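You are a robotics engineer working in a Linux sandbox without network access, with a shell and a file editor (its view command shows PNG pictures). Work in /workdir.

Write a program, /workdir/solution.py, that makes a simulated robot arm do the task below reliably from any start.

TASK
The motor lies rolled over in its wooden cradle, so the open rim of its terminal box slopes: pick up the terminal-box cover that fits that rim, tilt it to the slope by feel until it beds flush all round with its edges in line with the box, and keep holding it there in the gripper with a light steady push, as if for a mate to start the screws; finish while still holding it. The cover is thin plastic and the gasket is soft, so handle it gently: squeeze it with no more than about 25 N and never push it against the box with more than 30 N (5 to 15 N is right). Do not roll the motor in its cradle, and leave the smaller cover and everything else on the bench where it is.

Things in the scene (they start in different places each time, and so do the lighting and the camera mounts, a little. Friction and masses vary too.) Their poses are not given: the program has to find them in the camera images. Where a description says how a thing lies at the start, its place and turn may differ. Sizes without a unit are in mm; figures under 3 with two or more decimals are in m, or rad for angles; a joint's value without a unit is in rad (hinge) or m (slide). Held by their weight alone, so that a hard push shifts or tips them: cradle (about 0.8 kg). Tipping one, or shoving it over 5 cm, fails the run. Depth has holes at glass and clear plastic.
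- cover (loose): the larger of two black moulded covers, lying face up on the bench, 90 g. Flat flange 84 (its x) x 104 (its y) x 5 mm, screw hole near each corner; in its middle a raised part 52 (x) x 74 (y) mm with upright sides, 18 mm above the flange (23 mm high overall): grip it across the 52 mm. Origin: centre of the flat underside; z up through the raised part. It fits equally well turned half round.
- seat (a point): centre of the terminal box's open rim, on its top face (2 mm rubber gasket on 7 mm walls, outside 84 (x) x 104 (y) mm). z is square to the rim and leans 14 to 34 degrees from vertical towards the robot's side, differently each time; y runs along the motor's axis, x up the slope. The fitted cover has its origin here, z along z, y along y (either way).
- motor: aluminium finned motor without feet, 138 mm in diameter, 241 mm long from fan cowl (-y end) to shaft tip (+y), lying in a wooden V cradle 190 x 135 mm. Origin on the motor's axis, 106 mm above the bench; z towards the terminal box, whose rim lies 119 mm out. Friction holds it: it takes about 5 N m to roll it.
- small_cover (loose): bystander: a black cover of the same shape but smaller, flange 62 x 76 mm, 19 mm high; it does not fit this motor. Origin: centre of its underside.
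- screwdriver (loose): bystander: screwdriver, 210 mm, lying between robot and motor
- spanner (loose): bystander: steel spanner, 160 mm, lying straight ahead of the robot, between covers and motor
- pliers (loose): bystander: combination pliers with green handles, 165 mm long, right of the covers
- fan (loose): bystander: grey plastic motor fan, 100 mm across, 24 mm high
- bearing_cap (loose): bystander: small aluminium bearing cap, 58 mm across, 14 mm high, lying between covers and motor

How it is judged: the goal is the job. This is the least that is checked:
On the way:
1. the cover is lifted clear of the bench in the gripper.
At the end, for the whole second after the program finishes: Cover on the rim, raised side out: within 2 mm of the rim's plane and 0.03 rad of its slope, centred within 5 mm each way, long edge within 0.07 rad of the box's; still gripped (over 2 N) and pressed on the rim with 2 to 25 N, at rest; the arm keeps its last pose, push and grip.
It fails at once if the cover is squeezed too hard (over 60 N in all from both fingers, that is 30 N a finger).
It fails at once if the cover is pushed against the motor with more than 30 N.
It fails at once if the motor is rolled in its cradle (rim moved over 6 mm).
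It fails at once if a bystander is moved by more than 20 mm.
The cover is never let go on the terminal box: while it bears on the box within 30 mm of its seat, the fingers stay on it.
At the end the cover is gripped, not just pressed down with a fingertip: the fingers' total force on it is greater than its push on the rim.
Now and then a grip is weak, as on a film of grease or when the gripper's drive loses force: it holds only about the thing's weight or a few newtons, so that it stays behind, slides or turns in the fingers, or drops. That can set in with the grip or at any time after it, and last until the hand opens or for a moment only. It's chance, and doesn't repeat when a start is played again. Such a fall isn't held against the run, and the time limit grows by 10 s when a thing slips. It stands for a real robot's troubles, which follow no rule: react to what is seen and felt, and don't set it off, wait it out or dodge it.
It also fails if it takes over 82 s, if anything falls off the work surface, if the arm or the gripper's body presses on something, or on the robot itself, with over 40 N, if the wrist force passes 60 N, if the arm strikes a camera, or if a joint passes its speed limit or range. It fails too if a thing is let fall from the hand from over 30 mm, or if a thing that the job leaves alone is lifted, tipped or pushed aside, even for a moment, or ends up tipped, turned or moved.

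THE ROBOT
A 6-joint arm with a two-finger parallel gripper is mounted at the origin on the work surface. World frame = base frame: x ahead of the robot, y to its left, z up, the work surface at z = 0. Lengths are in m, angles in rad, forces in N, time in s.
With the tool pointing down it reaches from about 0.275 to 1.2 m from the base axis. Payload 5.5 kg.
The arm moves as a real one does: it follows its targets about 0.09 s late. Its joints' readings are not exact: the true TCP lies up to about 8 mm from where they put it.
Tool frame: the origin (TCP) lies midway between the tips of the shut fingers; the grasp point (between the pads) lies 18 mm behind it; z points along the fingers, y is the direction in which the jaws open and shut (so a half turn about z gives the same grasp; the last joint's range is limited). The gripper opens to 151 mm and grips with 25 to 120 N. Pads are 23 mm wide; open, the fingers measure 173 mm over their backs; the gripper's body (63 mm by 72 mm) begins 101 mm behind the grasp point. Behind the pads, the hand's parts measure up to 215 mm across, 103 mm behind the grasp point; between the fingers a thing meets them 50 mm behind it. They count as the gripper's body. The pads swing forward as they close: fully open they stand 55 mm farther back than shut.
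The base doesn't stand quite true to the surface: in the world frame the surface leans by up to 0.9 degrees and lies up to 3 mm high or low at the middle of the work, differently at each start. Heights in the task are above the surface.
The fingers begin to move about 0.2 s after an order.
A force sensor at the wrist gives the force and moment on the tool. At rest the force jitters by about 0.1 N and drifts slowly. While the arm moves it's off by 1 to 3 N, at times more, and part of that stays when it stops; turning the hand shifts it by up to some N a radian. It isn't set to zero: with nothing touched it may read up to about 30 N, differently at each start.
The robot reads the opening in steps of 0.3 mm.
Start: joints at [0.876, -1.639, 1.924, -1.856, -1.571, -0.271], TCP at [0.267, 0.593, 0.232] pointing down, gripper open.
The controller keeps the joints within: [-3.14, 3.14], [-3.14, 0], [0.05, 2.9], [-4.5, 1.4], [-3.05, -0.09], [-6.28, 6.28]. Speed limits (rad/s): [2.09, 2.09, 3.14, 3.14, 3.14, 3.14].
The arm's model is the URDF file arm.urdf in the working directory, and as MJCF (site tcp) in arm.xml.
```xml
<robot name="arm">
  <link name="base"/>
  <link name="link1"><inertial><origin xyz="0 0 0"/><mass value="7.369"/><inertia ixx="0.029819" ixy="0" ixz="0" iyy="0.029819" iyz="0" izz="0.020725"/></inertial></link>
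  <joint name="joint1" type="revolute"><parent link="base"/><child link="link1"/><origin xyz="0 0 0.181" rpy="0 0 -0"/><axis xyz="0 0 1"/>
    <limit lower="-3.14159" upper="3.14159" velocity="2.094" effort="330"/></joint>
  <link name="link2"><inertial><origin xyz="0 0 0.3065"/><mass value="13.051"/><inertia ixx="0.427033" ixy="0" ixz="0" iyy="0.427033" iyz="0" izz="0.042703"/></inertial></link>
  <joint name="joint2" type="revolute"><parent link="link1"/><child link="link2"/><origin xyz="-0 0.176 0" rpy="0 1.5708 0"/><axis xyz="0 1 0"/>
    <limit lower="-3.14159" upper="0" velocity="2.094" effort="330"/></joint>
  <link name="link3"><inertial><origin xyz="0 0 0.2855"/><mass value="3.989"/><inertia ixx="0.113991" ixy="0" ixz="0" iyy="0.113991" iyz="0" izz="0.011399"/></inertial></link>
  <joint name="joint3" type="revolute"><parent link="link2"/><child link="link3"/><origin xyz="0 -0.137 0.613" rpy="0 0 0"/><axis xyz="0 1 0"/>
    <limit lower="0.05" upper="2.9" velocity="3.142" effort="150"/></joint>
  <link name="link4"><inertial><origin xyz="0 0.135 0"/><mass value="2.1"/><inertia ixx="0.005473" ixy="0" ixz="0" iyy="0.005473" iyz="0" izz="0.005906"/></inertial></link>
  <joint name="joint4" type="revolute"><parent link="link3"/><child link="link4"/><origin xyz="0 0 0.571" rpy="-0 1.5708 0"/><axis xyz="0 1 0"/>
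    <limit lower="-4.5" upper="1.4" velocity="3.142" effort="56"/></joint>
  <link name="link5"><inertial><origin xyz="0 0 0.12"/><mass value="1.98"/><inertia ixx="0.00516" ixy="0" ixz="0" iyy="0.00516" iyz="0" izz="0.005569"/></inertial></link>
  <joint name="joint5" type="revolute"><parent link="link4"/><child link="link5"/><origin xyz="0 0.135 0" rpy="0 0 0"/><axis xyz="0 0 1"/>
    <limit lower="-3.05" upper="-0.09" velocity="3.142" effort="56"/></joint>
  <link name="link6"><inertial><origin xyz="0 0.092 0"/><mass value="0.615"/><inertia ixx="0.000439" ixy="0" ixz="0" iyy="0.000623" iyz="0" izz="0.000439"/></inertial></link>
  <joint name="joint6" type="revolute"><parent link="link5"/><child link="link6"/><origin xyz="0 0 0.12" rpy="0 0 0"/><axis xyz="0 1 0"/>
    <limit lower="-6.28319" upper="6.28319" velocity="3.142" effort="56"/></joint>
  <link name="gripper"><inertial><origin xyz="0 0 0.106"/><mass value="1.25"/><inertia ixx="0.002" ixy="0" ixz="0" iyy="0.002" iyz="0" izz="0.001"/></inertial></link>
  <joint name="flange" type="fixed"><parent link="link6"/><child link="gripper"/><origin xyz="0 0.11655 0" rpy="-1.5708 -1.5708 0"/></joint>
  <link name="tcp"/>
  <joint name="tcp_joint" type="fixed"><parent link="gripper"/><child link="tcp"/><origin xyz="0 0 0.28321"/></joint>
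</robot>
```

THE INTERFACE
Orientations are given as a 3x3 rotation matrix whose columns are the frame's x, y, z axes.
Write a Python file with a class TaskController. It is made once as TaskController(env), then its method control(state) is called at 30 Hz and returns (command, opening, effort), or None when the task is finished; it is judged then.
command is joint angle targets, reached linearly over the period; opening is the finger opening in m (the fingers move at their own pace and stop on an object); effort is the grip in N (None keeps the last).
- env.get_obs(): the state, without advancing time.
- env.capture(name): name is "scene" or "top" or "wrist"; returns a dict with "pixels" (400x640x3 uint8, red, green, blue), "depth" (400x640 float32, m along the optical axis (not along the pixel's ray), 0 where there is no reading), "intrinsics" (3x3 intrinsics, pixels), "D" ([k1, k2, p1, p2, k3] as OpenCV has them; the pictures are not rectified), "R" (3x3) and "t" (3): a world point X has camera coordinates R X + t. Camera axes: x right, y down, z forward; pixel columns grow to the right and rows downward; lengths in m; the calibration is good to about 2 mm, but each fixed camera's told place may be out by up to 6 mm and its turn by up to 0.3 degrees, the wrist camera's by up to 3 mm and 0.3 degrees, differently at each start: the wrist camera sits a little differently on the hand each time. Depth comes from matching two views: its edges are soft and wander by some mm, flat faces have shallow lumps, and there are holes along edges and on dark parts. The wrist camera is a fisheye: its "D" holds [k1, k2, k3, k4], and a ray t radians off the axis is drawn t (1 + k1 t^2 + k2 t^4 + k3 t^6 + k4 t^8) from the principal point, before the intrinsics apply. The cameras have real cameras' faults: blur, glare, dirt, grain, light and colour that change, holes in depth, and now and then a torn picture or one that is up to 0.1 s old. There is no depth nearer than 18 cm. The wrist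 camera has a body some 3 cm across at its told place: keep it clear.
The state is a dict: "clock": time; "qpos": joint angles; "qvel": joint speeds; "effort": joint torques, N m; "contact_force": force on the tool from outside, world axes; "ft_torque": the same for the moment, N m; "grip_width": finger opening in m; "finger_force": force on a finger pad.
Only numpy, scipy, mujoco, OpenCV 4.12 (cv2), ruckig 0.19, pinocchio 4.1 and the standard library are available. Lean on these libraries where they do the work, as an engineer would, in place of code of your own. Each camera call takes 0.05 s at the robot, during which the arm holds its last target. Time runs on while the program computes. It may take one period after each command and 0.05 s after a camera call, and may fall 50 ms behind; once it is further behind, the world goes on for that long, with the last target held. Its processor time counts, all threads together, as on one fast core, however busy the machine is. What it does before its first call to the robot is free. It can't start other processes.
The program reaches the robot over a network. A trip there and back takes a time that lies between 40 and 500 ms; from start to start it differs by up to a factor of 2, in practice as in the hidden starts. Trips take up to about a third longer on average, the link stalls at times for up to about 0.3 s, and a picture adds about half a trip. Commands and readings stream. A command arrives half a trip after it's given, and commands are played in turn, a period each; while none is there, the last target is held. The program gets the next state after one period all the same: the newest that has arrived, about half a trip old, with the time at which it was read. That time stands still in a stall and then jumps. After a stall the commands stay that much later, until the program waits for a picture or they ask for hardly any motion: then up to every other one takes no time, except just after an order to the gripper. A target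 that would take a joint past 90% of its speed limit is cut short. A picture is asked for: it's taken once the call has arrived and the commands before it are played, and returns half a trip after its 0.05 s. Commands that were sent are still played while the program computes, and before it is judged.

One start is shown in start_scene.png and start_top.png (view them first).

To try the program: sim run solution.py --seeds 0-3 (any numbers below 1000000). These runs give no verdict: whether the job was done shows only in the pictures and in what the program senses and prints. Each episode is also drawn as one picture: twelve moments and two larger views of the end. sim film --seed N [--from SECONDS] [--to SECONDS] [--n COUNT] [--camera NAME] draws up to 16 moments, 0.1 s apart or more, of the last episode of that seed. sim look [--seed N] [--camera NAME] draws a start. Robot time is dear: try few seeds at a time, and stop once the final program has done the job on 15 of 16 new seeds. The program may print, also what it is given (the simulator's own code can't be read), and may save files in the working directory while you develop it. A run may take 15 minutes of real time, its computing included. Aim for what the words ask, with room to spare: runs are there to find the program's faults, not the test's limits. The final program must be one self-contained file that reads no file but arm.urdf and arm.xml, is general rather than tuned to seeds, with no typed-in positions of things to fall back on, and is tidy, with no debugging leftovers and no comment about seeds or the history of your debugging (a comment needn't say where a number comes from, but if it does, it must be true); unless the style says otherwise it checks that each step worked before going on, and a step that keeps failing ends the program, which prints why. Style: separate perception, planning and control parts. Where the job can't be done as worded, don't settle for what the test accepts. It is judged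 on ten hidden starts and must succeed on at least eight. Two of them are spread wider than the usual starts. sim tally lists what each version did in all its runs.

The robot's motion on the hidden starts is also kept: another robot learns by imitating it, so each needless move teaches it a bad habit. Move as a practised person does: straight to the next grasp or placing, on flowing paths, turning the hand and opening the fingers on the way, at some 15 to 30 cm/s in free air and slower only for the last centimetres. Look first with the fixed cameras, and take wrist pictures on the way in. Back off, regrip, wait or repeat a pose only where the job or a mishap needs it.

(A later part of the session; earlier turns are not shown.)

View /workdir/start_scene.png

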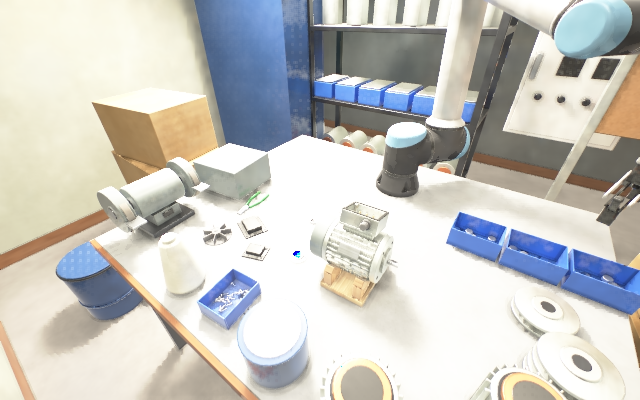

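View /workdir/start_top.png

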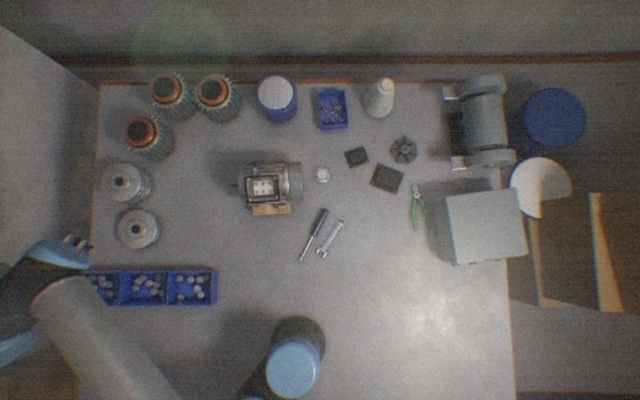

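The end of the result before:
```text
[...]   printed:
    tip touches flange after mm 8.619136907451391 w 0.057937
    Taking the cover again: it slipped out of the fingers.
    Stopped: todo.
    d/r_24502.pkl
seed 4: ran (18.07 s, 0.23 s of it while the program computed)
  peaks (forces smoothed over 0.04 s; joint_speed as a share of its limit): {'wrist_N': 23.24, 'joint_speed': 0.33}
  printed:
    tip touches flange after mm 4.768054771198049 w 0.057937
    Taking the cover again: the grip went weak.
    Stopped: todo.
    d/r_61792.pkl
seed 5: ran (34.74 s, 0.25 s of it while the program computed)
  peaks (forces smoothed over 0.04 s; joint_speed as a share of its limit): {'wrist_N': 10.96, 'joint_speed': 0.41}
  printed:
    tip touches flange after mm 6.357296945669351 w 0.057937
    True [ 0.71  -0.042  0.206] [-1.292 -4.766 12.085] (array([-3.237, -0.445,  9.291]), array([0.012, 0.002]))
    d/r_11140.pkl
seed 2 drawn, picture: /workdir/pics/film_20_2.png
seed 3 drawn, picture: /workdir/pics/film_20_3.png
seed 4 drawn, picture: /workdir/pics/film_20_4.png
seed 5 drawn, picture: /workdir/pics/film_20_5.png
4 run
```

```bash
cd /workdir; cat > lg.py <<'E'
import sys,pickle
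exec(open('solution.py').read())
np.set_printoptions(precision=1,suppress=True,linewidth=220,floatmode='fixed')
arm=Arm()
def show(f,a,b,n):
    L=pickle.load(open(f,'rb'))['log'];print(f,len(L))
    for i,(st,q,o,tag,bd) in list(enumerate(L))[a:b:n]:
        T=arm.forward(st['qpos']);Tc=arm.forward(q)
        s='%d %.2f %s o%.0f w%.1f ff%.1f'%(i,st['clock'],tag[-14:],o*1e3,st['grip_width']*1e3,st['finger_force'])
        if bd is None: print(s,T[:3,3]*1e3,st['contact_force'])
        else:
            z,S,H=bd;E=inv(S)@Tc@H;Em=inv(S)@T@H;A=(T@H)[:3,:3]
            w=np.mean([np.r_[l[0]['contact_force'],l[0]['ft_torque']] for l in L[i-2:i+1]],0)-z;F=w[:3]@A;M=w[3:]@A+np.cross(apply(inv(H),SENSOR),F)
            print(s,'cmd',np.array2string(E[:3,3]*1e3,precision=2),rotvec(E)*1e3,'z%.2f'%(Em[2,3]*1e3),'F',F,'cop',np.array([-M[1],M[0]])/max(F[2],2)*1e3)
if __name__=='__main__': show('d/r_%s.pkl'%sys.argv[1],*map(int,sys.argv[2:]))
E
python lg.py 24502 290 999 4; python lg.py 61792 270 999 4;  python lg.py 2061 480 1100 8; python lg.py 11140 480 1100 8
```

View /workdir/pics/film_20_3.png

View /workdir/pics/film_20_4.png

```text
d/r_24502.pkl 421
290 10.34 .pick_up.probe o58 w57.9 ff0.0 [ 404.2 -119.1   -4.8] [ 1.3  0.0 -0.1]
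294 10.48 .pick_up.probe o58 w57.9 ff0.0 [ 404.2 -119.1   -5.1] [1.1 0.0 0.1]
298 10.61 .pick_up.probe o58 w57.9 ff0.0 [ 404.2 -119.1   -5.2] [1.5 0.1 0.1]
302 10.73 .pick_up.probe o58 w57.9 ff0.0 [ 404.2 -119.1   -5.5] [ 1.5  0.1 -0.1]
306 10.88 .pick_up.probe o58 w57.9 ff0.0 [ 404.2 -119.1   -5.7] [1.4 0.0 0.1]
310 11.02 .pick_up.probe o58 w57.9 ff0.0 [ 404.2 -119.1   -5.9] [1.4 0.1 0.2]
314 11.08 .pick_up.probe o58 w57.9 ff0.0 [ 404.2 -119.2   -6.0] [ 1.6  0.3 -0.1]
318 11.28 .pick_up.probe o58 w57.9 ff0.0 [ 404.2 -119.1   -6.3] [ 1.4  0.1 -0.0]
322 11.42 .pick_up.probe o58 w57.9 ff0.0 [ 404.2 -119.1   -6.5] [ 1.5 -0.1  0.1]
326 11.55 .pick_up.probe o58 w57.9 ff0.0 [ 404.2 -119.1   -6.7] [ 1.3  0.0 -0.0]
330 11.67 .pick_up.probe o58 w57.9 ff0.0 [ 404.2 -119.1   -6.9] [ 1.4  0.2 -0.0]
334 11.80 .pick_up.probe o58 w57.9 ff0.0 [ 404.2 -119.1   -7.0] [ 1.2  0.2 -0.1]
338 11.95 .pick_up.probe o58 w57.9 ff0.0 [ 404.2 -119.1   -7.3] [ 1.6  0.1 -0.3]
342 12.06 .pick_up.probe o58 w57.9 ff0.0 [ 404.2 -119.2   -7.4] [1.3 0.1 0.2]
346 12.22 .pick_up.probe o58 w57.9 ff0.0 [ 404.2 -119.1   -7.7] [ 1.2  0.0 -0.0]
350 12.35 .pick_up.probe o58 w57.9 ff0.0 [ 404.2 -119.1   -7.9] [1.5 0.2 0.0]
354 12.48 _up.probe.move o58 w57.9 ff2.1 [ 404.3 -119.2   -8.0] [0.3 0.9 4.1]
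358 12.61 _up.probe.move o58 w57.9 ff3.7 [ 404.4 -119.2   -8.1] [-0.3  1.5  7.2]
362 12.75 _up.probe.move o58 w57.9 ff0.2 [ 404.5 -119.3   -8.0] [ 1.9 -0.6  0.4]
366 12.88 _up.probe.grip o57 w57.9 ff0.0 [ 404.1 -119.0   -5.5] [ 1.4  0.2 -0.3]
370 12.99 _up.probe.grip o51 w57.9 ff0.0 [ 404.2 -119.2   -1.2] [1.7 0.3 0.3]
374 13.15 _up.probe.grip o46 w57.9 ff0.0 [ 404.3 -119.3    0.7] [ 1.6  0.1 -0.1]
378 13.28 _up.probe.grip o41 w56.9 ff0.0 [ 404.2 -119.2    0.7] [ 1.4 -0.2  0.0]
382 13.38 _up.probe.grip o40 w52.9 ff0.0 [ 404.2 -119.2    0.6] [ 1.4 -0.0 -0.1]
386 13.55 it.travel.move o40 w50.9 ff25.9 [ 404.5 -119.4    0.9] [0.8 0.7 5.0]
390 13.68 it.travel.move o40 w50.9 ff26.0 [ 404.5 -119.4    0.9] [ 1.7 -0.2  2.6]
394 13.80 it.travel.move o40 w51.9 ff3.1 [ 404.1 -119.1    1.4] [ 0.9 -0.2 -0.6]
398 13.94 it.travel.move o40 w51.9 ff1.9 [ 403.9 -118.8    9.3] [ 0.7 -0.0 -1.5]
402 14.08 it.travel.move o40 w40.0 ff0.0 [ 404.0 -117.8   30.3] [-0.3  0.2 -0.6]
406 14.22 it.travel.move o40 w40.0 ff0.0 [ 404.1 -113.7   61.9] [ 1.8 -0.6 -0.9]
410 14.33 it.travel.move o40 w40.0 ff0.0 [ 404.2 -105.7   94.5] [ 2.5 -0.3  0.7]
414 14.47 it.travel.move o40 w40.0 ff0.0 [404.0 -91.3 129.9] [1.7 0.1 1.1]
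418 14.62 it.travel.move o40 w40.0 ff0.0 [403.6 -78.9 150.7] [ 1.7 -0.3  0.9]
d/r_61792.pkl 454
270 9.97 .pick_up.probe o58 w57.9 ff0.0 [ 504.8 -127.3   -2.2] [-6.1  0.9 -1.5]
274 10.08 _up.probe.move o58 w57.9 ff1.8 [ 504.9 -127.3   -2.3] [-7.3  1.9  1.8]
278 10.27 _up.probe.move o58 w57.9 ff5.0 [ 505.1 -127.4   -2.4] [-8.7  2.8  8.2]
282 10.40 _up.probe.move o58 w57.9 ff5.6 [ 505.2 -127.5   -2.3] [-8.8  3.2  9.6]
286 10.54 _up.probe.grip o53 w57.9 ff0.0 [ 504.8 -127.2   -1.2] [-6.6  1.0 -2.1]
290 10.67 _up.probe.grip o47 w57.9 ff0.0 [ 504.9 -127.3    1.8] [-6.3  1.0 -1.4]
294 10.79 _up.probe.grip o42 w57.9 ff0.0 [ 505.0 -127.4    2.6] [-6.4  1.0 -2.1]
298 10.94 _up.probe.grip o40 w55.9 ff0.0 [ 504.9 -127.2    2.5] [-6.3  1.1 -2.0]
302 11.08 it.travel.move o40 w51.1 ff26.0 [ 505.1 -127.4    2.8] [-5.8  1.3  0.5]
306 11.19 it.travel.move o40 w51.1 ff26.3 [ 505.2 -127.5    2.8] [-6.6  1.3  2.3]
310 11.33 it.travel.move o40 w51.1 ff26.3 [ 505.2 -127.5    2.8] [-6.6  1.3  2.3]
314 11.43 it.travel.move o40 w51.1 ff26.1 [ 505.2 -127.5    2.8] [-5.7  0.8 -0.6]
318 11.61 it.travel.move o40 w51.1 ff26.1 [ 504.6 -127.0    7.7] [-6.6  1.1 -4.1]
322 11.73 it.travel.move o40 w51.1 ff26.1 [ 504.5 -126.5   22.1] [-6.1  1.8 -4.5]
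326 11.88 it.travel.move o40 w51.1 ff26.1 [ 504.4 -123.9   51.4] [-7.6 -0.8 -2.4]
330 11.98 it.travel.move o40 w51.1 ff26.1 [ 504.1 -118.4   80.9] [-4.8 -0.5 -1.7]
334 12.14 it.travel.move o40 w51.1 ff26.1 [ 502.7 -103.0  125.0] [-5.6 -0.9 -2.2]
338 12.27 it.travel.move o40 w51.1 ff26.1 [500.8 -84.8 156.3] [-5.8  1.6 -2.8]
342 12.38 it.travel.move o40 w51.1 ff26.1 [498.6 -63.7 181.7] [-5.9 -2.1 -0.3]
346 12.53 it.travel.move o40 w51.1 ff26.1 [495.6 -35.4 207.4] [-8.4  3.6  0.0]
350 12.68 it.travel.move o40 w51.1 ff26.1 [492.4  -7.5 227.0] [-5.2  1.4 -2.9]
354 12.81 it.travel.move o40 w51.1 ff26.1 [489.2  24.3 246.9] [-5.4 -0.3 -2.9]
358 12.94 it.travel.move o40 w51.1 ff26.1 [485.6  56.9 266.9] [-7.4 -1.2 -4.6]
362 13.08 it.travel.move o40 w51.1 ff26.1 [482.1  89.4 289.2] [-7.0  1.3 -2.9]
366 13.21 .fit.look.wait o40 w51.1 ff26.1 [479.9 110.4 307.1] [-5.6  1.6 -3.5]
370 13.32 job.fit.move o40 w51.1 ff26.1 [478.8 121.7 319.0] [-7.4  1.0 -1.4]
374 13.93 job.fit.move o40 w51.1 ff26.1 [478.2 127.2 325.3] [-6.2 -0.3 -3.2]
378 14.07 job.fit.move o40 w51.1 ff26.1 [478.2 127.1 325.3] [-6.1 -0.7 -3.4]
382 14.19 job.fit.move o40 w51.1 ff26.1 [478.4 127.6 325.0] [-6.3 -0.7 -3.0]
386 14.32 job.fit.move o40 w51.1 ff26.1 [480.9 131.2 322.6] [-7.0 -1.2 -3.3]
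390 14.47 job.fit.move o40 w51.1 ff26.1 [486.9 140.4 315.8] [-7.0 -2.7 -1.4]
394 14.60 job.fit.move o40 w51.1 ff26.1 [496.2 153.6 304.8] [-7.3 -1.7 -2.3]
398 14.72 job.fit.move o40 w51.1 ff26.1 [507.6 168.4 290.5] [-6.6  0.1 -3.9]
402 14.87 job.fit.move o40 w51.1 ff26.1 [521.4 183.0 270.9] [-4.9 -0.1 -3.6]
406 15.00 job.fit.move o40 w51.1 ff26.1 [533.7 191.3 250.3] [-5.9 -0.3 -3.4]
410 15.13 job.fit.move o40 w51.1 ff26.1 [542.8 193.1 232.3] [-5.1  0.7 -4.7]
414 15.24 job.fit.touch o40 w51.1 ff26.1 cmd [-0.00 -0.00  3.50] [ 0.0 -0.0  0.0] z12.41 F [ 1.0 -1.7 -1.7] cop [-180.2  261.5]
418 15.40 job.fit.touch o40 w51.1 ff26.1 cmd [-0.00 -0.00  3.50] [ 0.0 -0.0  0.0] z4.26 F [ 1.3 -2.1 -1.5] cop [-230.8  321.1]
422 15.51 job.fit.touch o40 w51.1 ff26.1 cmd [-0.00 -0.00  3.29] [-0.0  0.0 -0.0] z3.38 F [ 0.7 -1.7 -0.5] cop [-108.5  232.4]
426 15.67 job.fit.touch o40 w51.1 ff26.1 cmd [-0.00 -0.00  3.07] [-0.0  0.0 -0.0] z3.39 F [ 0.8 -1.7 -0.2] cop [-121.7  241.9]
430 15.78 job.fit.touch o40 w51.1 ff26.1 cmd [-0.00 -0.00  2.87] [-0.0  0.0 -0.0] z3.37 F [ 0.7 -1.7 -0.1] cop [-106.6  237.0]
434 15.94 job.fit.touch o40 w51.1 ff26.1 cmd [-0.00 -0.00  2.66] [-0.0  0.0 -0.0] z3.08 F [ 0.1 -0.2  0.2] cop [-11.8  47.8]
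438 15.98 job.fit.touch o40 w51.1 ff26.1 cmd [-0.00 -0.00  2.52] [-0.0  0.0 -0.0] z3.02 F [ 0.1 -0.2 -0.0] cop [-13.5  40.0]
442 16.18 job.fit.touch o40 w51.9 ff6.3 cmd [-0.00 -0.00  2.31] [-0.0  0.0 -0.0] z2.71 F [-0.1 -0.1  0.5] cop [-3.9 12.8]
446 16.33 job.fit.touch o40 w51.9 ff6.3 cmd [-0.00 -0.00  2.09] [-0.0  0.0 -0.0] z2.54 F [-0.8 -0.3  1.3] cop [40.7 42.8]
450 16.46 job.fit.touch o40 w51.9 ff6.4 cmd [-0.00 -0.00  1.89] [-0.0  0.0 -0.0] z2.39 F [-0.8 -0.1  1.1] cop [55.6 24.9]
d/r_2061.pkl 1277
480 17.08 job.fit.move o40 w51.1 ff22.4 [466.1 233.2 287.3] [-1.4 -2.4 -5.3]
488 17.33 job.fit.move o40 w51.1 ff22.4 [481.5 259.3 255.3] [-0.5  0.1 -7.6]
496 17.62 job.fit.touch o40 w51.1 ff22.4 cmd [-0.00 -0.00  3.50] [ 0.0 -0.0  0.0] z13.04 F [ 0.7 -0.9 -1.8] cop [-130.9  115.8]
504 17.88 job.fit.touch o40 w51.1 ff22.4 cmd [-0.00 -0.00  3.34] [-0.0  0.0  0.0] z3.44 F [-0.0 -1.0 -1.4] cop [ 20.1 117.5]
512 18.15 job.fit.touch o40 w51.1 ff22.4 cmd [-0.00 -0.00  2.91] [-0.0  0.0  0.0] z3.26 F [-0.0 -1.1 -1.2] cop [ 18.6 155.4]
520 18.40 job.fit.touch o40 w51.1 ff22.4 cmd [-0.00 -0.00  2.49] [-0.0  0.0  0.0] z2.88 F [0.1 0.1 0.2] cop [-23.9 -21.6]
528 18.69 job.fit.touch o40 w51.1 ff22.4 cmd [-0.00 -0.00  2.06] [-0.0  0.0  0.0] z2.38 F [0.0 0.0 0.0] cop [-0.1 -7.6]
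536 18.96 job.fit.touch o40 w51.1 ff22.4 cmd [-0.00 -0.00  1.63] [-0.0  0.0  0.0] z1.92 F [-0.1  0.1 -0.1] cop [ 11.8 -23.9]
544 19.21 job.fit.touch o40 w51.1 ff22.4 cmd [-0.00 -0.00  1.32] [-0.0  0.0  0.0] z1.63 F [-0.2  0.2  0.0] cop [ 43.1 -43.3]
552 19.48 job.fit.touch o40 w51.1 ff22.4 cmd [-0.00 -0.00  0.90] [-0.0  0.0  0.0] z1.20 F [-0.1  0.0 -0.2] cop [21.4 -5.0]
560 19.74 job.fit.touch o40 w51.1 ff22.4 cmd [-0.00 -0.00  0.47] [-0.0  0.0  0.0] z0.83 F [-0.1 -0.2  0.1] cop [18.5 36.1]
568 20.02 job.fit.touch o40 w51.1 ff22.4 cmd [-0.00 -0.00  0.04] [-0.0  0.0  0.0] z0.39 F [ 0.1  0.0 -0.1] cop [-21.8  -3.1]
576 20.28 b.fit.bed.wait o40 w51.1 ff22.3 cmd [-0.00 -0.00 -0.17] [-0.0  0.0  0.0] z0.02 F [-1.5 -0.2  2.6] cop [42.9 17.8]
584 20.52 job.fit.bed o40 w51.1 ff22.4 cmd [-0.01 -0.00 -0.22] [ 0.1 -0.3 -0.0] z-0.17 F [-1.6 -0.0  2.9] cop [30.0  0.0]
592 20.81 job.fit.bed o40 w51.1 ff22.4 cmd [-0.04 -0.00 -0.37] [ 0.4 -1.1  0.0] z-0.31 F [-1.7 -0.0  3.1] cop [34.0 -1.8]
600 21.07 job.fit.bed o40 w51.1 ff22.5 cmd [-0.06 -0.00 -0.50] [ 0.7 -1.7  0.0] z-0.37 F [-1.2  0.1  3.2] cop [-5.2 -8.1]
608 21.36 job.fit.bed o40 w51.1 ff22.6 cmd [-0.08 -0.00 -0.62] [ 0.7 -2.1  0.0] z-0.52 F [-1.2 -0.0  3.2] cop [19.8  7.4]
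616 21.62 job.fit.bed o40 w51.1 ff22.4 cmd [-0.10 -0.00 -0.74] [ 0.9 -2.5  0.0] z-0.64 F [-1.1 -0.0  3.2] cop [19.0  7.3]
624 21.88 job.fit.bed o40 w51.1 ff22.4 cmd [-0.11 -0.00 -0.85] [ 1.0 -2.3  0.0] z-0.73 F [-0.7 -0.2  3.1] cop [-24.9  24.9]
632 22.14 job.fit.bed o40 w51.1 ff22.4 cmd [-0.12 -0.01 -0.99] [ 1.7 -2.1  0.0] z-0.84 F [-0.8 -0.0  3.1] cop [-0.8 12.7]
640 22.40 job.fit.bed o40 w51.1 ff22.4 cmd [-0.14 -0.00 -1.11] [ 2.2 -1.8  0.0] z-0.96 F [-0.9  0.1  3.1] cop [-0.9 21.7]
648 22.69 job.fit.bed o40 w51.1 ff22.4 cmd [-0.15 -0.00 -1.27] [ 3.4 -1.9  0.0] z-1.08 F [-0.9 -0.2  3.0] cop [ 8.9 48.4]
656 22.94 job.fit.bed o40 w51.1 ff22.4 cmd [-0.16 -0.01 -1.41] [ 4.3 -1.8  0.0] z-1.21 F [-0.7 -0.0  3.2] cop [-9.1 27.7]
664 23.23 job.fit.bed o40 w51.1 ff22.4 cmd [-0.17 -0.01 -1.56] [ 5.2 -1.5  0.0] z-1.40 F [-0.6 -0.1  3.3] cop [-17.4  38.5]
672 23.48 job.fit.bed o40 w51.1 ff22.4 cmd [-0.18 -0.01 -1.68] [ 5.8 -1.1  0.0] z-1.52 F [-0.7  0.0  3.3] cop [-1.3 13.2]
680 23.76 job.fit.bed o40 w51.1 ff22.4 cmd [-0.19 -0.00 -1.81] [ 6.5 -0.7  0.0] z-1.62 F [-0.7  0.0  3.5] cop [-1.6 14.5]
688 23.99 job.fit.bed o40 w51.1 ff22.4 cmd [-0.20 -0.01 -1.95] [ 7.4 -0.6  0.0] z-1.75 F [-0.7 -0.2  3.4] cop [-1.7 41.2]
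696 24.24 job.fit.bed o40 w51.1 ff22.4 cmd [-0.21 -0.01 -2.06] [ 7.9 -0.2  0.0] z-1.88 F [-0.6  0.1  3.5] cop [-11.6   4.4]
704 24.56 job.fit.bed o40 w51.1 ff22.4 cmd [-0.22 -0.01 -2.19] [8.6 0.3 0.0] z-2.04 F [-0.5 -0.0  3.5] cop [-19.8  16.6]
712 24.82 job.fit.bed o40 w51.1 ff22.4 cmd [-0.23 -0.01 -2.34] [9.4 1.0 0.0] z-2.14 F [-0.5 -0.1  3.5] cop [-13.5  28.1]
720 25.06 job.fit.bed o40 w51.1 ff22.4 cmd [-0.23 -0.01 -2.46] [10.0  1.6  0.0] z-2.26 F [-0.6 -0.1  3.4] cop [-13.3  20.4]
728 25.35 job.fit.bed o40 w51.1 ff22.4 cmd [-0.24 -0.01 -2.55] [10.5  1.7  0.0] z-2.44 F [-0.8 -0.1  3.1] cop [12.5 27.1]
736 25.62 job.fit.bed o40 w51.1 ff22.4 cmd [-0.25 -0.01 -2.70] [11.5  1.8  0.0] z-2.55 F [-0.6 -0.1  3.5] cop [-2.6 21.6]
744 25.89 job.fit.bed o40 w51.1 ff22.4 cmd [-0.26 -0.01 -2.81] [12.0  1.7  0.0] z-2.65 F [-0.6  0.0  3.2] cop [-5.2 12.4]
752 26.15 job.fit.bed o40 w51.1 ff22.5 cmd [-0.27 -0.01 -2.95] [12.8  2.2  0.0] z-2.77 F [-0.4 -0.2  3.3] cop [-16.8  41.2]
760 26.37 job.fit.bed o40 w51.1 ff22.4 cmd [-0.28 -0.01 -3.09] [13.7  2.5  0.0] z-2.92 F [-0.6 -0.2  3.2] cop [ 4.9 35.1]
768 26.69 job.fit.bed o40 w51.1 ff22.5 cmd [-0.29 -0.01 -3.21] [14.6  2.3  0.0] z-3.00 F [-0.6 -0.3  3.2] cop [ 0.7 52.9]
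776 26.95 job.fit.bed o40 w51.1 ff22.4 cmd [-0.30 -0.01 -3.40] [16.1  2.1  0.0] z-3.16 F [-0.6 -0.3  3.3] cop [ 9.5 56.7]
784 27.20 job.fit.bed o40 w51.1 ff22.4 cmd [-0.31 -0.01 -3.58] [17.5  1.6  0.0] z-3.32 F [-0.6 -0.2  3.2] cop [12.5 44.9]
792 27.49 job.fit.bed o40 w51.1 ff22.4 cmd [-0.32 -0.01 -3.77] [18.9  1.2  0.0] z-3.54 F [-0.5 -0.2  3.1] cop [15.1 44.6]
800 27.75 job.fit.bed o40 w51.1 ff22.4 cmd [-0.32 -0.01 -3.94] [20.2  0.9  0.0] z-3.70 F [-0.2 -0.1  3.3] cop [-14.9  22.3]
808 28.02 job.fit.bed o40 w51.1 ff22.4 cmd [-0.33 -0.01 -4.09] [21.2  1.2  0.0] z-3.88 F [-0.3 -0.0  3.3] cop [-0.6 17.0]
816 28.26 job.fit.bed o40 w51.1 ff22.4 cmd [-0.33 -0.01 -4.22] [21.9  1.4  0.0] z-3.99 F [-0.2 -0.1  3.3] cop [-20.2  25.2]
824 28.54 job.fit.bed o40 w51.1 ff22.4 cmd [-0.33 -0.01 -4.33] [22.6  1.6  0.0] z-4.14 F [-0.2 -0.1  3.2] cop [-13.2  23.6]
832 28.82 job.fit.bed o40 w51.1 ff22.4 cmd [-0.34 -0.01 -4.48] [23.4  2.2  0.0] z-4.28 F [-0.2 -0.1  3.2] cop [-19.3  13.4]
840 29.09 job.fit.bed o40 w51.1 ff22.4 cmd [-0.34 -0.01 -4.61] [24.0  2.6  0.0] z-4.44 F [-0.4 -0.1  3.1] cop [ 0.1 21.4]
848 29.32 job.fit.bed o40 w51.1 ff22.4 cmd [-0.34 -0.01 -4.75] [24.8  3.0  0.0] z-4.53 F [-0.3 -0.2  3.1] cop [-8.0 30.2]
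856 29.62 job.fit.bed o40 w51.1 ff22.4 cmd [-0.35 -0.00 -4.89] [25.6  3.5  0.0] z-4.71 F [-0.2 -0.3  3.5] cop [-17.2  34.8]
864 29.88 job.fit.bed o40 w51.1 ff22.4 cmd [-0.36 -0.00 -5.02] [26.3  3.4  0.0] z-4.83 F [-0.4 -0.1  3.3] cop [ 5.0 15.0]
872 30.16 job.fit.bed o40 w51.1 ff22.4 cmd [-0.37 -0.00 -5.18] [27.3  2.6  0.0] z-4.93 F [-0.6 -0.2  3.5] cop [21.5 29.2]
880 30.40 job.fit.bed o40 w51.1 ff22.4 cmd [-0.37 -0.00 -5.30] [27.7  2.4  0.0] z-5.07 F [-0.3 -0.2  3.3] cop [ 2.5 29.9]
888 30.63 job.fit.bed o40 w51.1 ff22.4 cmd [-0.38  0.00 -5.41] [28.4  2.1  0.0] z-5.18 F [-0.5 -0.1  3.4] cop [37.1 17.1]
896 30.95 job.fit.bed o40 w51.1 ff22.4 cmd [-0.38  0.00 -5.46] [28.6  2.0  0.0] z-5.29 F [-0.2 -0.2  3.2] cop [-4.9 21.4]
904 31.21 job.fit.bed o40 w51.1 ff22.4 cmd [-0.38  0.00 -5.59] [29.3  1.9 -0.0] z-5.38 F [-0.3 -0.1  3.4] cop [ 7.5 18.7]
912 31.48 job.fit.bed o40 w51.1 ff22.4 cmd [-0.38  0.00 -5.71] [30.0  2.2  0.0] z-5.50 F [-0.2  0.0  3.1] cop [0.0 2.3]
920 31.73 job.fit.bed o40 w51.1 ff22.4 cmd [-0.39  0.01 -5.83] [30.1  2.1  0.0] z-5.66 F [-0.2  0.0  3.4] cop [3.8 1.1]
928 32.02 job.fit.bed o40 w51.1 ff22.4 cmd [-0.39  0.01 -5.94] [30.0  1.8 -0.0] z-5.73 F [-0.3  0.0  3.3] cop [ 14.0 -14.1]
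936 32.28 job.fit.bed o40 w51.1 ff22.4 cmd [-0.40  0.01 -6.05] [29.8  1.6 -0.0] z-5.87 F [-0.2 -0.0  3.2] cop [  5.2 -11.7]
944 32.48 .fit.look.wait o40 w51.1 ff22.4 cmd [-0.40  0.01 -6.13] [29.6  1.4 -0.0] z-5.92 F [-0.1  0.1  3.3] cop [-10.5 -14.1]
952 33.10 edge o40 w51.4 ff22.5 cmd [-0.41  0.01 -6.14] [29.6  3.3  0.0] z-6.01 F [-0.5 -0.3  3.9] cop [26.0 14.4]
960 33.36 edge o40 w51.4 ff22.5 cmd [-0.42  0.01 -6.15] [29.6  5.4  0.1] z-6.06 F [-0.4 -0.2  3.3] cop [55.6 -4.0]
968 33.63 edge o40 w51.4 ff22.5 cmd [-0.45  0.00 -6.16] [29.6  7.6  0.1] z-6.05 F [-1.5 -0.4  5.4] cop [58.2 -7.8]
976 33.89 edge o40 w51.4 ff22.5 cmd [-0.51 -0.01 -6.13] [29.6  9.7  0.1] z-6.03 F [-2.1 -0.6  7.0] cop [46.8 -2.5]
984 34.17 edge o40 w51.4 ff22.5 cmd [-0.57 -0.02 -6.08] [29.6 11.8  0.1] z-5.98 F [-2.1 -0.9  7.6] cop [40.9  5.8]
992 34.42 edge o40 w51.4 ff22.5 cmd [-0.64 -0.04 -6.03] [29.6 14.0  0.2] z-5.90 F [-2.1 -0.6  7.9] cop [43.4 -2.9]
1000 34.71 edge o40 w51.4 ff22.4 cmd [-0.71 -0.05 -5.97] [29.6 16.1  0.2] z-5.79 F [-2.1 -0.8  7.9] cop [51.0  7.6]
1008 34.96 edge o40 w51.4 ff22.5 cmd [-0.77 -0.06 -5.92] [29.6 18.2  0.2] z-5.77 F [-2.0 -0.6  7.8] cop [53.7  2.4]
1016 35.23 edge o40 w51.4 ff22.5 cmd [-0.83 -0.07 -5.86] [29.6 20.4  0.3] z-5.67 F [-1.9 -0.4  7.9] cop [56.5 -4.5]
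1024 35.51 edge o40 w51.4 ff22.5 cmd [-0.89 -0.08 -5.80] [29.6 22.5  0.3] z-5.58 F [-1.7 -0.5  8.1] cop [55.6  0.8]
1032 35.77 edge o40 w51.4 ff22.5 cmd [-0.94 -0.09 -5.74] [29.6 24.6  0.3] z-5.51 F [-1.5 -0.4  8.1] cop [50.8  1.1]
1040 36.04 edge o40 w51.4 ff22.5 cmd [-0.98 -0.10 -5.74] [29.6 25.4  0.3] z-5.43 F [-1.3 -0.2  8.2] cop [46.7 -7.4]
1048 36.31 edge o40 w51.4 ff22.5 cmd [-1.03 -0.10 -5.76] [29.6 25.4  0.3] z-5.42 F [-1.4 -0.4  8.6] cop [51.9 -2.0]
1056 36.58 edge o40 w51.4 ff22.4 cmd [-1.07 -0.11 -5.78] [29.6 25.4  0.3] z-5.41 F [-1.2 -0.7  8.7] cop [52.5 -3.5]
1064 36.81 edge o40 w51.4 ff22.4 cmd [-1.10 -0.12 -5.80] [29.6 25.4  0.3] z-5.41 F [-1.0 -0.5  8.7] cop [ 49.4 -10.0]
1072 37.08 edge o40 w51.4 ff22.4 cmd [-1.15 -0.13 -5.82] [29.6 25.4  0.3] z-5.43 F [-0.8 -0.5  8.7] cop [50.8 -9.0]
1080 37.37 edge o40 w51.4 ff22.4 cmd [-1.22 -0.13 -5.84] [29.6 25.4  0.3] z-5.39 F [-0.6 -0.5  8.7] cop [46.3 -7.1]
1088 37.59 edge o40 w51.4 ff22.4 cmd [-1.30 -0.14 -5.86] [29.6 25.4  0.3] z-5.47 F [-0.1 -0.4  8.4] cop [44.0 -4.5]
1096 37.91 edge o40 w51.4 ff22.4 cmd [-1.39 -0.15 -5.88] [29.6 25.4  0.3] z-5.44 F [-0.0 -0.2  8.2] cop [51.2 -6.5]
d/r_11140.pkl 954
480 17.22 job.fit.touch o40 w50.9 ff26.2 cmd [-0.00 -0.00  3.50] [ 0.0 -0.0  0.0] z6.46 F [ 1.6 -1.3 -1.7] cop [-286.7  156.7]
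488 17.48 job.fit.touch o40 w50.9 ff26.2 cmd [-0.00 -0.00  3.18] [-0.0  0.0 -0.0] z3.41 F [ 0.7 -1.3 -0.9] cop [-97.6 170.5]
496 17.75 job.fit.touch o40 w50.9 ff26.2 cmd [-0.00 -0.00  2.75] [-0.0  0.0 -0.0] z3.13 F [ 0.0  0.1 -0.2] cop [ -2.4 -12.9]
504 18.01 job.fit.touch o40 w50.9 ff26.2 cmd [-0.00 -0.00  2.33] [-0.0  0.0 -0.0] z2.72 F [ 0.0  0.1 -0.1] cop [ -4.5 -11.9]
512 18.29 job.fit.touch o40 w50.9 ff26.2 cmd [-0.00 -0.00  1.90] [-0.0  0.0 -0.0] z2.26 F [-0.1 -0.1  0.2] cop [29.0 14.6]
520 18.52 job.fit.touch o40 w50.9 ff26.2 cmd [-0.00 -0.00  1.47] [-0.0  0.0 -0.0] z1.86 F [0.2 0.1 0.0] cop [-36.5 -16.7]
528 18.80 job.fit.touch o40 w50.9 ff26.2 cmd [-0.00 -0.00  1.05] [-0.0  0.0 -0.0] z1.47 F [ 0.1 -0.1  0.1] cop [-13.4  13.3]
536 19.08 job.fit.touch o40 w50.9 ff26.2 cmd [-0.00 -0.00  0.62] [-0.0  0.0 -0.0] z0.99 F [-0.0 -0.0  0.1] cop [0.9 0.2]
544 19.36 job.fit.touch o40 w50.9 ff26.2 cmd [-0.00 -0.00  0.19] [-0.0  0.0 -0.0] z0.57 F [-0.0  0.1  0.1] cop [ -3.8 -14.6]
552 19.60 job.fit.touch o40 w50.9 ff26.2 cmd [-0.00 -0.00 -0.23] [-0.0  0.0 -0.0] z0.12 F [ 0.3 -0.0  0.1] cop [-56.0   4.5]
560 19.89 b.fit.bed.wait o40 w50.9 ff26.8 cmd [-0.00 -0.00 -0.39] [-0.0  0.0 -0.0] z-0.13 F [-2.9 -0.7  5.4] cop [27.0  5.0]
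568 20.15 job.fit.bed o40 w50.9 ff27.0 cmd [-0.04 -0.01 -0.44] [ 0.1 -0.9 -0.0] z-0.22 F [-5.1 -1.4  8.6] cop [37.3  6.4]
576 20.42 job.fit.bed o40 w50.9 ff27.0 cmd [-0.12 -0.03 -0.52] [ 0.4 -2.6 -0.0] z-0.18 F [-4.7 -1.3  8.2] cop [31.1  9.1]
584 20.68 job.fit.bed o40 w50.9 ff27.0 cmd [-0.19 -0.05 -0.59] [ 0.6 -4.1 -0.0] z-0.27 F [-4.2 -0.4  7.7] cop [32.1  1.4]
592 20.95 job.fit.bed o40 w50.9 ff27.0 cmd [-0.25 -0.05 -0.65] [ 0.7 -5.2 -0.0] z-0.32 F [-3.5 -0.3  8.1] cop [4.4 1.1]
600 21.23 job.fit.bed o40 w50.9 ff27.1 cmd [-0.30 -0.06 -0.69] [ 0.9 -4.6  0.0] z-0.32 F [-3.1 -0.4  8.8] cop [-25.9   5.6]
608 21.49 job.fit.bed o40 w50.9 ff27.0 cmd [-0.35 -0.06 -0.76] [ 1.0 -3.1  0.0] z-0.32 F [-2.8 -0.3  8.5] cop [-16.9   1.2]
616 21.77 job.fit.bed o40 w50.9 ff27.1 cmd [-0.40 -0.07 -0.78] [ 1.1 -2.8  0.0] z-0.34 F [-3.3 -0.5  9.3] cop [6.5 4.1]
624 22.29 edge o40 w50.9 ff27.1 cmd [-0.43 -0.07 -0.76] [ 1.1 -2.3  0.0] z-0.38 F [-3.1 -0.5  9.1] cop [16.7  3.1]
632 22.57 edge o40 w50.9 ff27.0 cmd [-0.53 -0.08 -0.69] [ 1.1 -0.2  0.0] z-0.33 F [-2.6 -0.6  8.6] cop [20.8  1.7]
640 22.84 edge o40 w50.9 ff26.9 cmd [-0.59 -0.08 -0.63] [1.1 1.9 0.0] z-0.24 F [-1.6  0.2  7.5] cop [23.7 -8.2]
648 23.09 edge o40 w50.9 ff26.9 cmd [-0.64 -0.08 -0.59] [1.1 4.1 0.0] z-0.19 F [-1.2  0.2  7.1] cop [27.8 -3.5]
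656 23.38 edge o40 w50.9 ff26.9 cmd [-0.68 -0.08 -0.54] [1.1 6.2 0.0] z-0.09 F [-1.3  0.2  7.6] cop [38.4 -7.2]
664 23.63 edge o40 w50.9 ff27.0 cmd [-0.72 -0.08 -0.49] [1.1 8.3 0.0] z-0.02 F [-1.4 -0.1  7.9] cop [42.1  4.3]
672 23.91 edge o40 w50.9 ff27.0 cmd [-0.76 -0.08 -0.43] [ 1.1 10.5  0.0] z0.05 F [-1.3 -0.1  8.1] cop [39.5  2.1]
680 24.17 edge o40 w50.9 ff27.0 cmd [-0.81 -0.09 -0.37] [ 1.1 12.6  0.0] z0.11 F [-1.3 -0.3  8.1] cop [49.5 11.0]
688 24.43 edge o40 w50.9 ff27.0 cmd [-0.84 -0.09 -0.31] [ 1.1 14.7  0.0] z0.20 F [-1.2 -0.2  8.2] cop [48.7  5.5]
696 24.70 edge o40 w50.9 ff27.0 cmd [-0.88 -0.09 -0.25] [ 1.1 16.9  0.0] z0.31 F [-1.0 -0.2  8.2] cop [50.4  4.6]
704 24.98 edge o40 w50.9 ff27.0 cmd [-0.91 -0.10 -0.18] [ 1.1 19.0  0.0] z0.38 F [-0.8 -0.2  8.4] cop [44.5  5.9]
712 25.23 edge o40 w50.9 ff27.1 cmd [-0.93 -0.10 -0.12] [ 1.1 21.1  0.0] z0.50 F [-0.7 -0.3  8.5] cop [41.3 10.3]
720 25.48 edge o40 w50.9 ff27.1 cmd [-0.96 -0.10 -0.14] [ 1.1 21.1  0.0] z0.53 F [-0.8 -0.1  8.8] cop [45.8  2.6]
728 25.76 edge o40 w50.9 ff27.1 cmd [-0.98 -0.11 -0.15] [ 1.1 21.1  0.0] z0.56 F [-0.8 -0.3  9.0] cop [47.8  7.7]
736 26.04 edge o40 w50.9 ff27.1 cmd [-1.00 -0.12 -0.17] [ 1.1 21.1  0.0] z0.51 F [-0.6 -0.7  9.0] cop [47.3 11.4]
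744 26.29 edge o40 w50.9 ff27.1 cmd [-1.02 -0.13 -0.19] [ 1.1 21.1  0.0] z0.54 F [-0.6 -0.6  8.9] cop [51.7  6.5]
752 26.56 edge o40 w50.9 ff27.1 cmd [-1.06 -0.13 -0.20] [ 1.1 21.1  0.0] z0.54 F [-0.5 -0.6  9.2] cop [51.5 10.2]
760 26.82 edge o40 w50.9 ff27.1 cmd [-1.13 -0.14 -0.22] [ 1.1 21.1  0.0] z0.56 F [-0.1 -0.4  8.8] cop [46.3  4.2]
768 27.10 edge o40 w50.9 ff27.0 cmd [-1.20 -0.15 -0.24] [ 1.1 21.1  0.0] z0.58 F [ 0.5 -0.3  8.5] cop [48.9  8.8]
776 27.37 edge o40 w50.9 ff27.0 cmd [-1.26 -0.15 -0.26] [ 1.1 21.1  0.0] z0.59 F [0.8 0.1 8.1] cop [56.5 -2.2]
784 27.62 edge o40 w50.9 ff27.0 cmd [-1.29 -0.15 -0.29] [ 1.1 21.1  0.0] z0.53 F [1.3 0.1 8.1] cop [44.5  0.3]
792 27.90 edge o40 w50.9 ff27.0 cmd [-1.28 -0.15 -0.33] [ 1.1 21.1  0.0] z0.56 F [1.2 0.1 8.2] cop [50.6  1.1]
800 28.15 edge o40 w50.9 ff27.1 cmd [-1.24 -0.15 -0.35] [ 1.1 21.1  0.0] z0.53 F [ 0.9 -0.2  8.9] cop [46.0 12.8]
808 28.43 edge o40 w50.9 ff27.2 cmd [-1.18 -0.15 -0.36] [ 1.1 21.1  0.0] z0.55 F [ 0.4 -0.2  9.6] cop [42.1  4.8]
816 28.70 edge o40 w50.9 ff27.2 cmd [-1.12 -0.15 -0.36] [ 1.1 21.1  0.0] z0.53 F [-0.6 -0.4 10.4] cop [51.2  3.3]
824 28.97 edge o40 w50.9 ff27.3 cmd [-1.07 -0.16 -0.35] [ 1.1 21.1  0.0] z0.51 F [-1.2 -0.6 11.0] cop [48.8  3.4]
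832 29.23 edge o40 w50.9 ff27.3 cmd [-1.04 -0.17 -0.34] [ 1.1 21.1  0.0] z0.47 F [-1.7 -0.6 11.3] cop [49.5  6.0]
840 29.50 edge o40 w50.9 ff27.3 cmd [-1.04 -0.18 -0.32] [ 1.1 21.1  0.0] z0.47 F [-1.8 -0.5 11.1] cop [50.5  5.8]
848 29.76 edge o40 w50.9 ff27.3 cmd [-1.08 -0.19 -0.30] [ 1.1 21.1  0.0] z0.49 F [-1.5 -0.5 10.9] cop [49.2  8.1]
856 30.02 edge o40 w50.9 ff27.2 cmd [-1.14 -0.19 -0.29] [ 1.1 21.1  0.0] z0.48 F [-1.0 -0.2 10.2] cop [52.0  4.9]
864 30.30 edge o40 w50.9 ff27.1 cmd [-1.21 -0.19 -0.29] [ 1.1 21.1  0.0] z0.56 F [-0.1 -0.1  9.5] cop [46.7 10.5]
872 30.57 edge o40 w50.9 ff27.1 cmd [-1.29 -0.19 -0.30] [ 1.1 21.1  0.0] z0.51 F [0.6 0.3 8.9] cop [48.2  4.5]
880 30.84 edge o40 w50.9 ff27.0 cmd [-1.34 -0.18 -0.32] [ 1.1 21.1  0.0] z0.56 F [1.1 0.4 8.4] cop [49.6  5.2]
888 31.10 edge o40 w50.9 ff27.0 cmd [-1.36 -0.17 -0.35] [ 1.1 21.1  0.0] z0.53 F [1.3 0.6 8.3] cop [52.1  0.5]
896 31.36 edge o40 w50.9 ff27.0 cmd [-1.36 -0.16 -0.37] [ 1.1 21.1  0.0] z0.54 F [1.4 0.6 8.5] cop [47.7 -1.1]
904 31.63 edge o40 w50.9 ff27.1 cmd [-1.32 -0.16 -0.39] [ 1.1 21.1  0.0] z0.53 F [1.0 0.6 9.1] cop [49.4 -5.0]
912 31.90 edge o40 w50.9 ff27.2 cmd [-1.26 -0.15 -0.40] [ 1.1 21.1  0.0] z0.51 F [0.5 0.2 9.8] cop [47.2  1.0]
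920 32.14 edge o40 w50.9 ff27.2 cmd [-1.19 -0.15 -0.40] [ 1.1 21.1  0.0] z0.51 F [-0.3 -0.1 10.3] cop [51.6  6.5]
928 32.44 edge o40 w50.9 ff27.3 cmd [-1.13 -0.15 -0.39] [ 1.1 21.1  0.0] z0.48 F [-1.0 -0.2 11.2] cop [46.1  2.5]
936 32.69 edge o40 w50.9 ff27.3 cmd [-1.10 -0.16 -0.37] [ 1.1 21.1  0.0] z0.48 F [-1.5 -0.4 11.5] cop [47.9  2.8]
944 32.96 edge o40 w50.9 ff27.3 cmd [-1.09 -0.16 -0.34] [ 1.1 21.1  0.0] z0.50 F [-1.7 -0.5 11.3] cop [51.6  5.0]
952 33.23 edge o40 w50.9 ff27.3 cmd [-1.12 -0.17 -0.33] [ 1.1 21.1  0.0] z0.52 F [-1.3 -0.5 10.9] cop [48.4  5.6]
```

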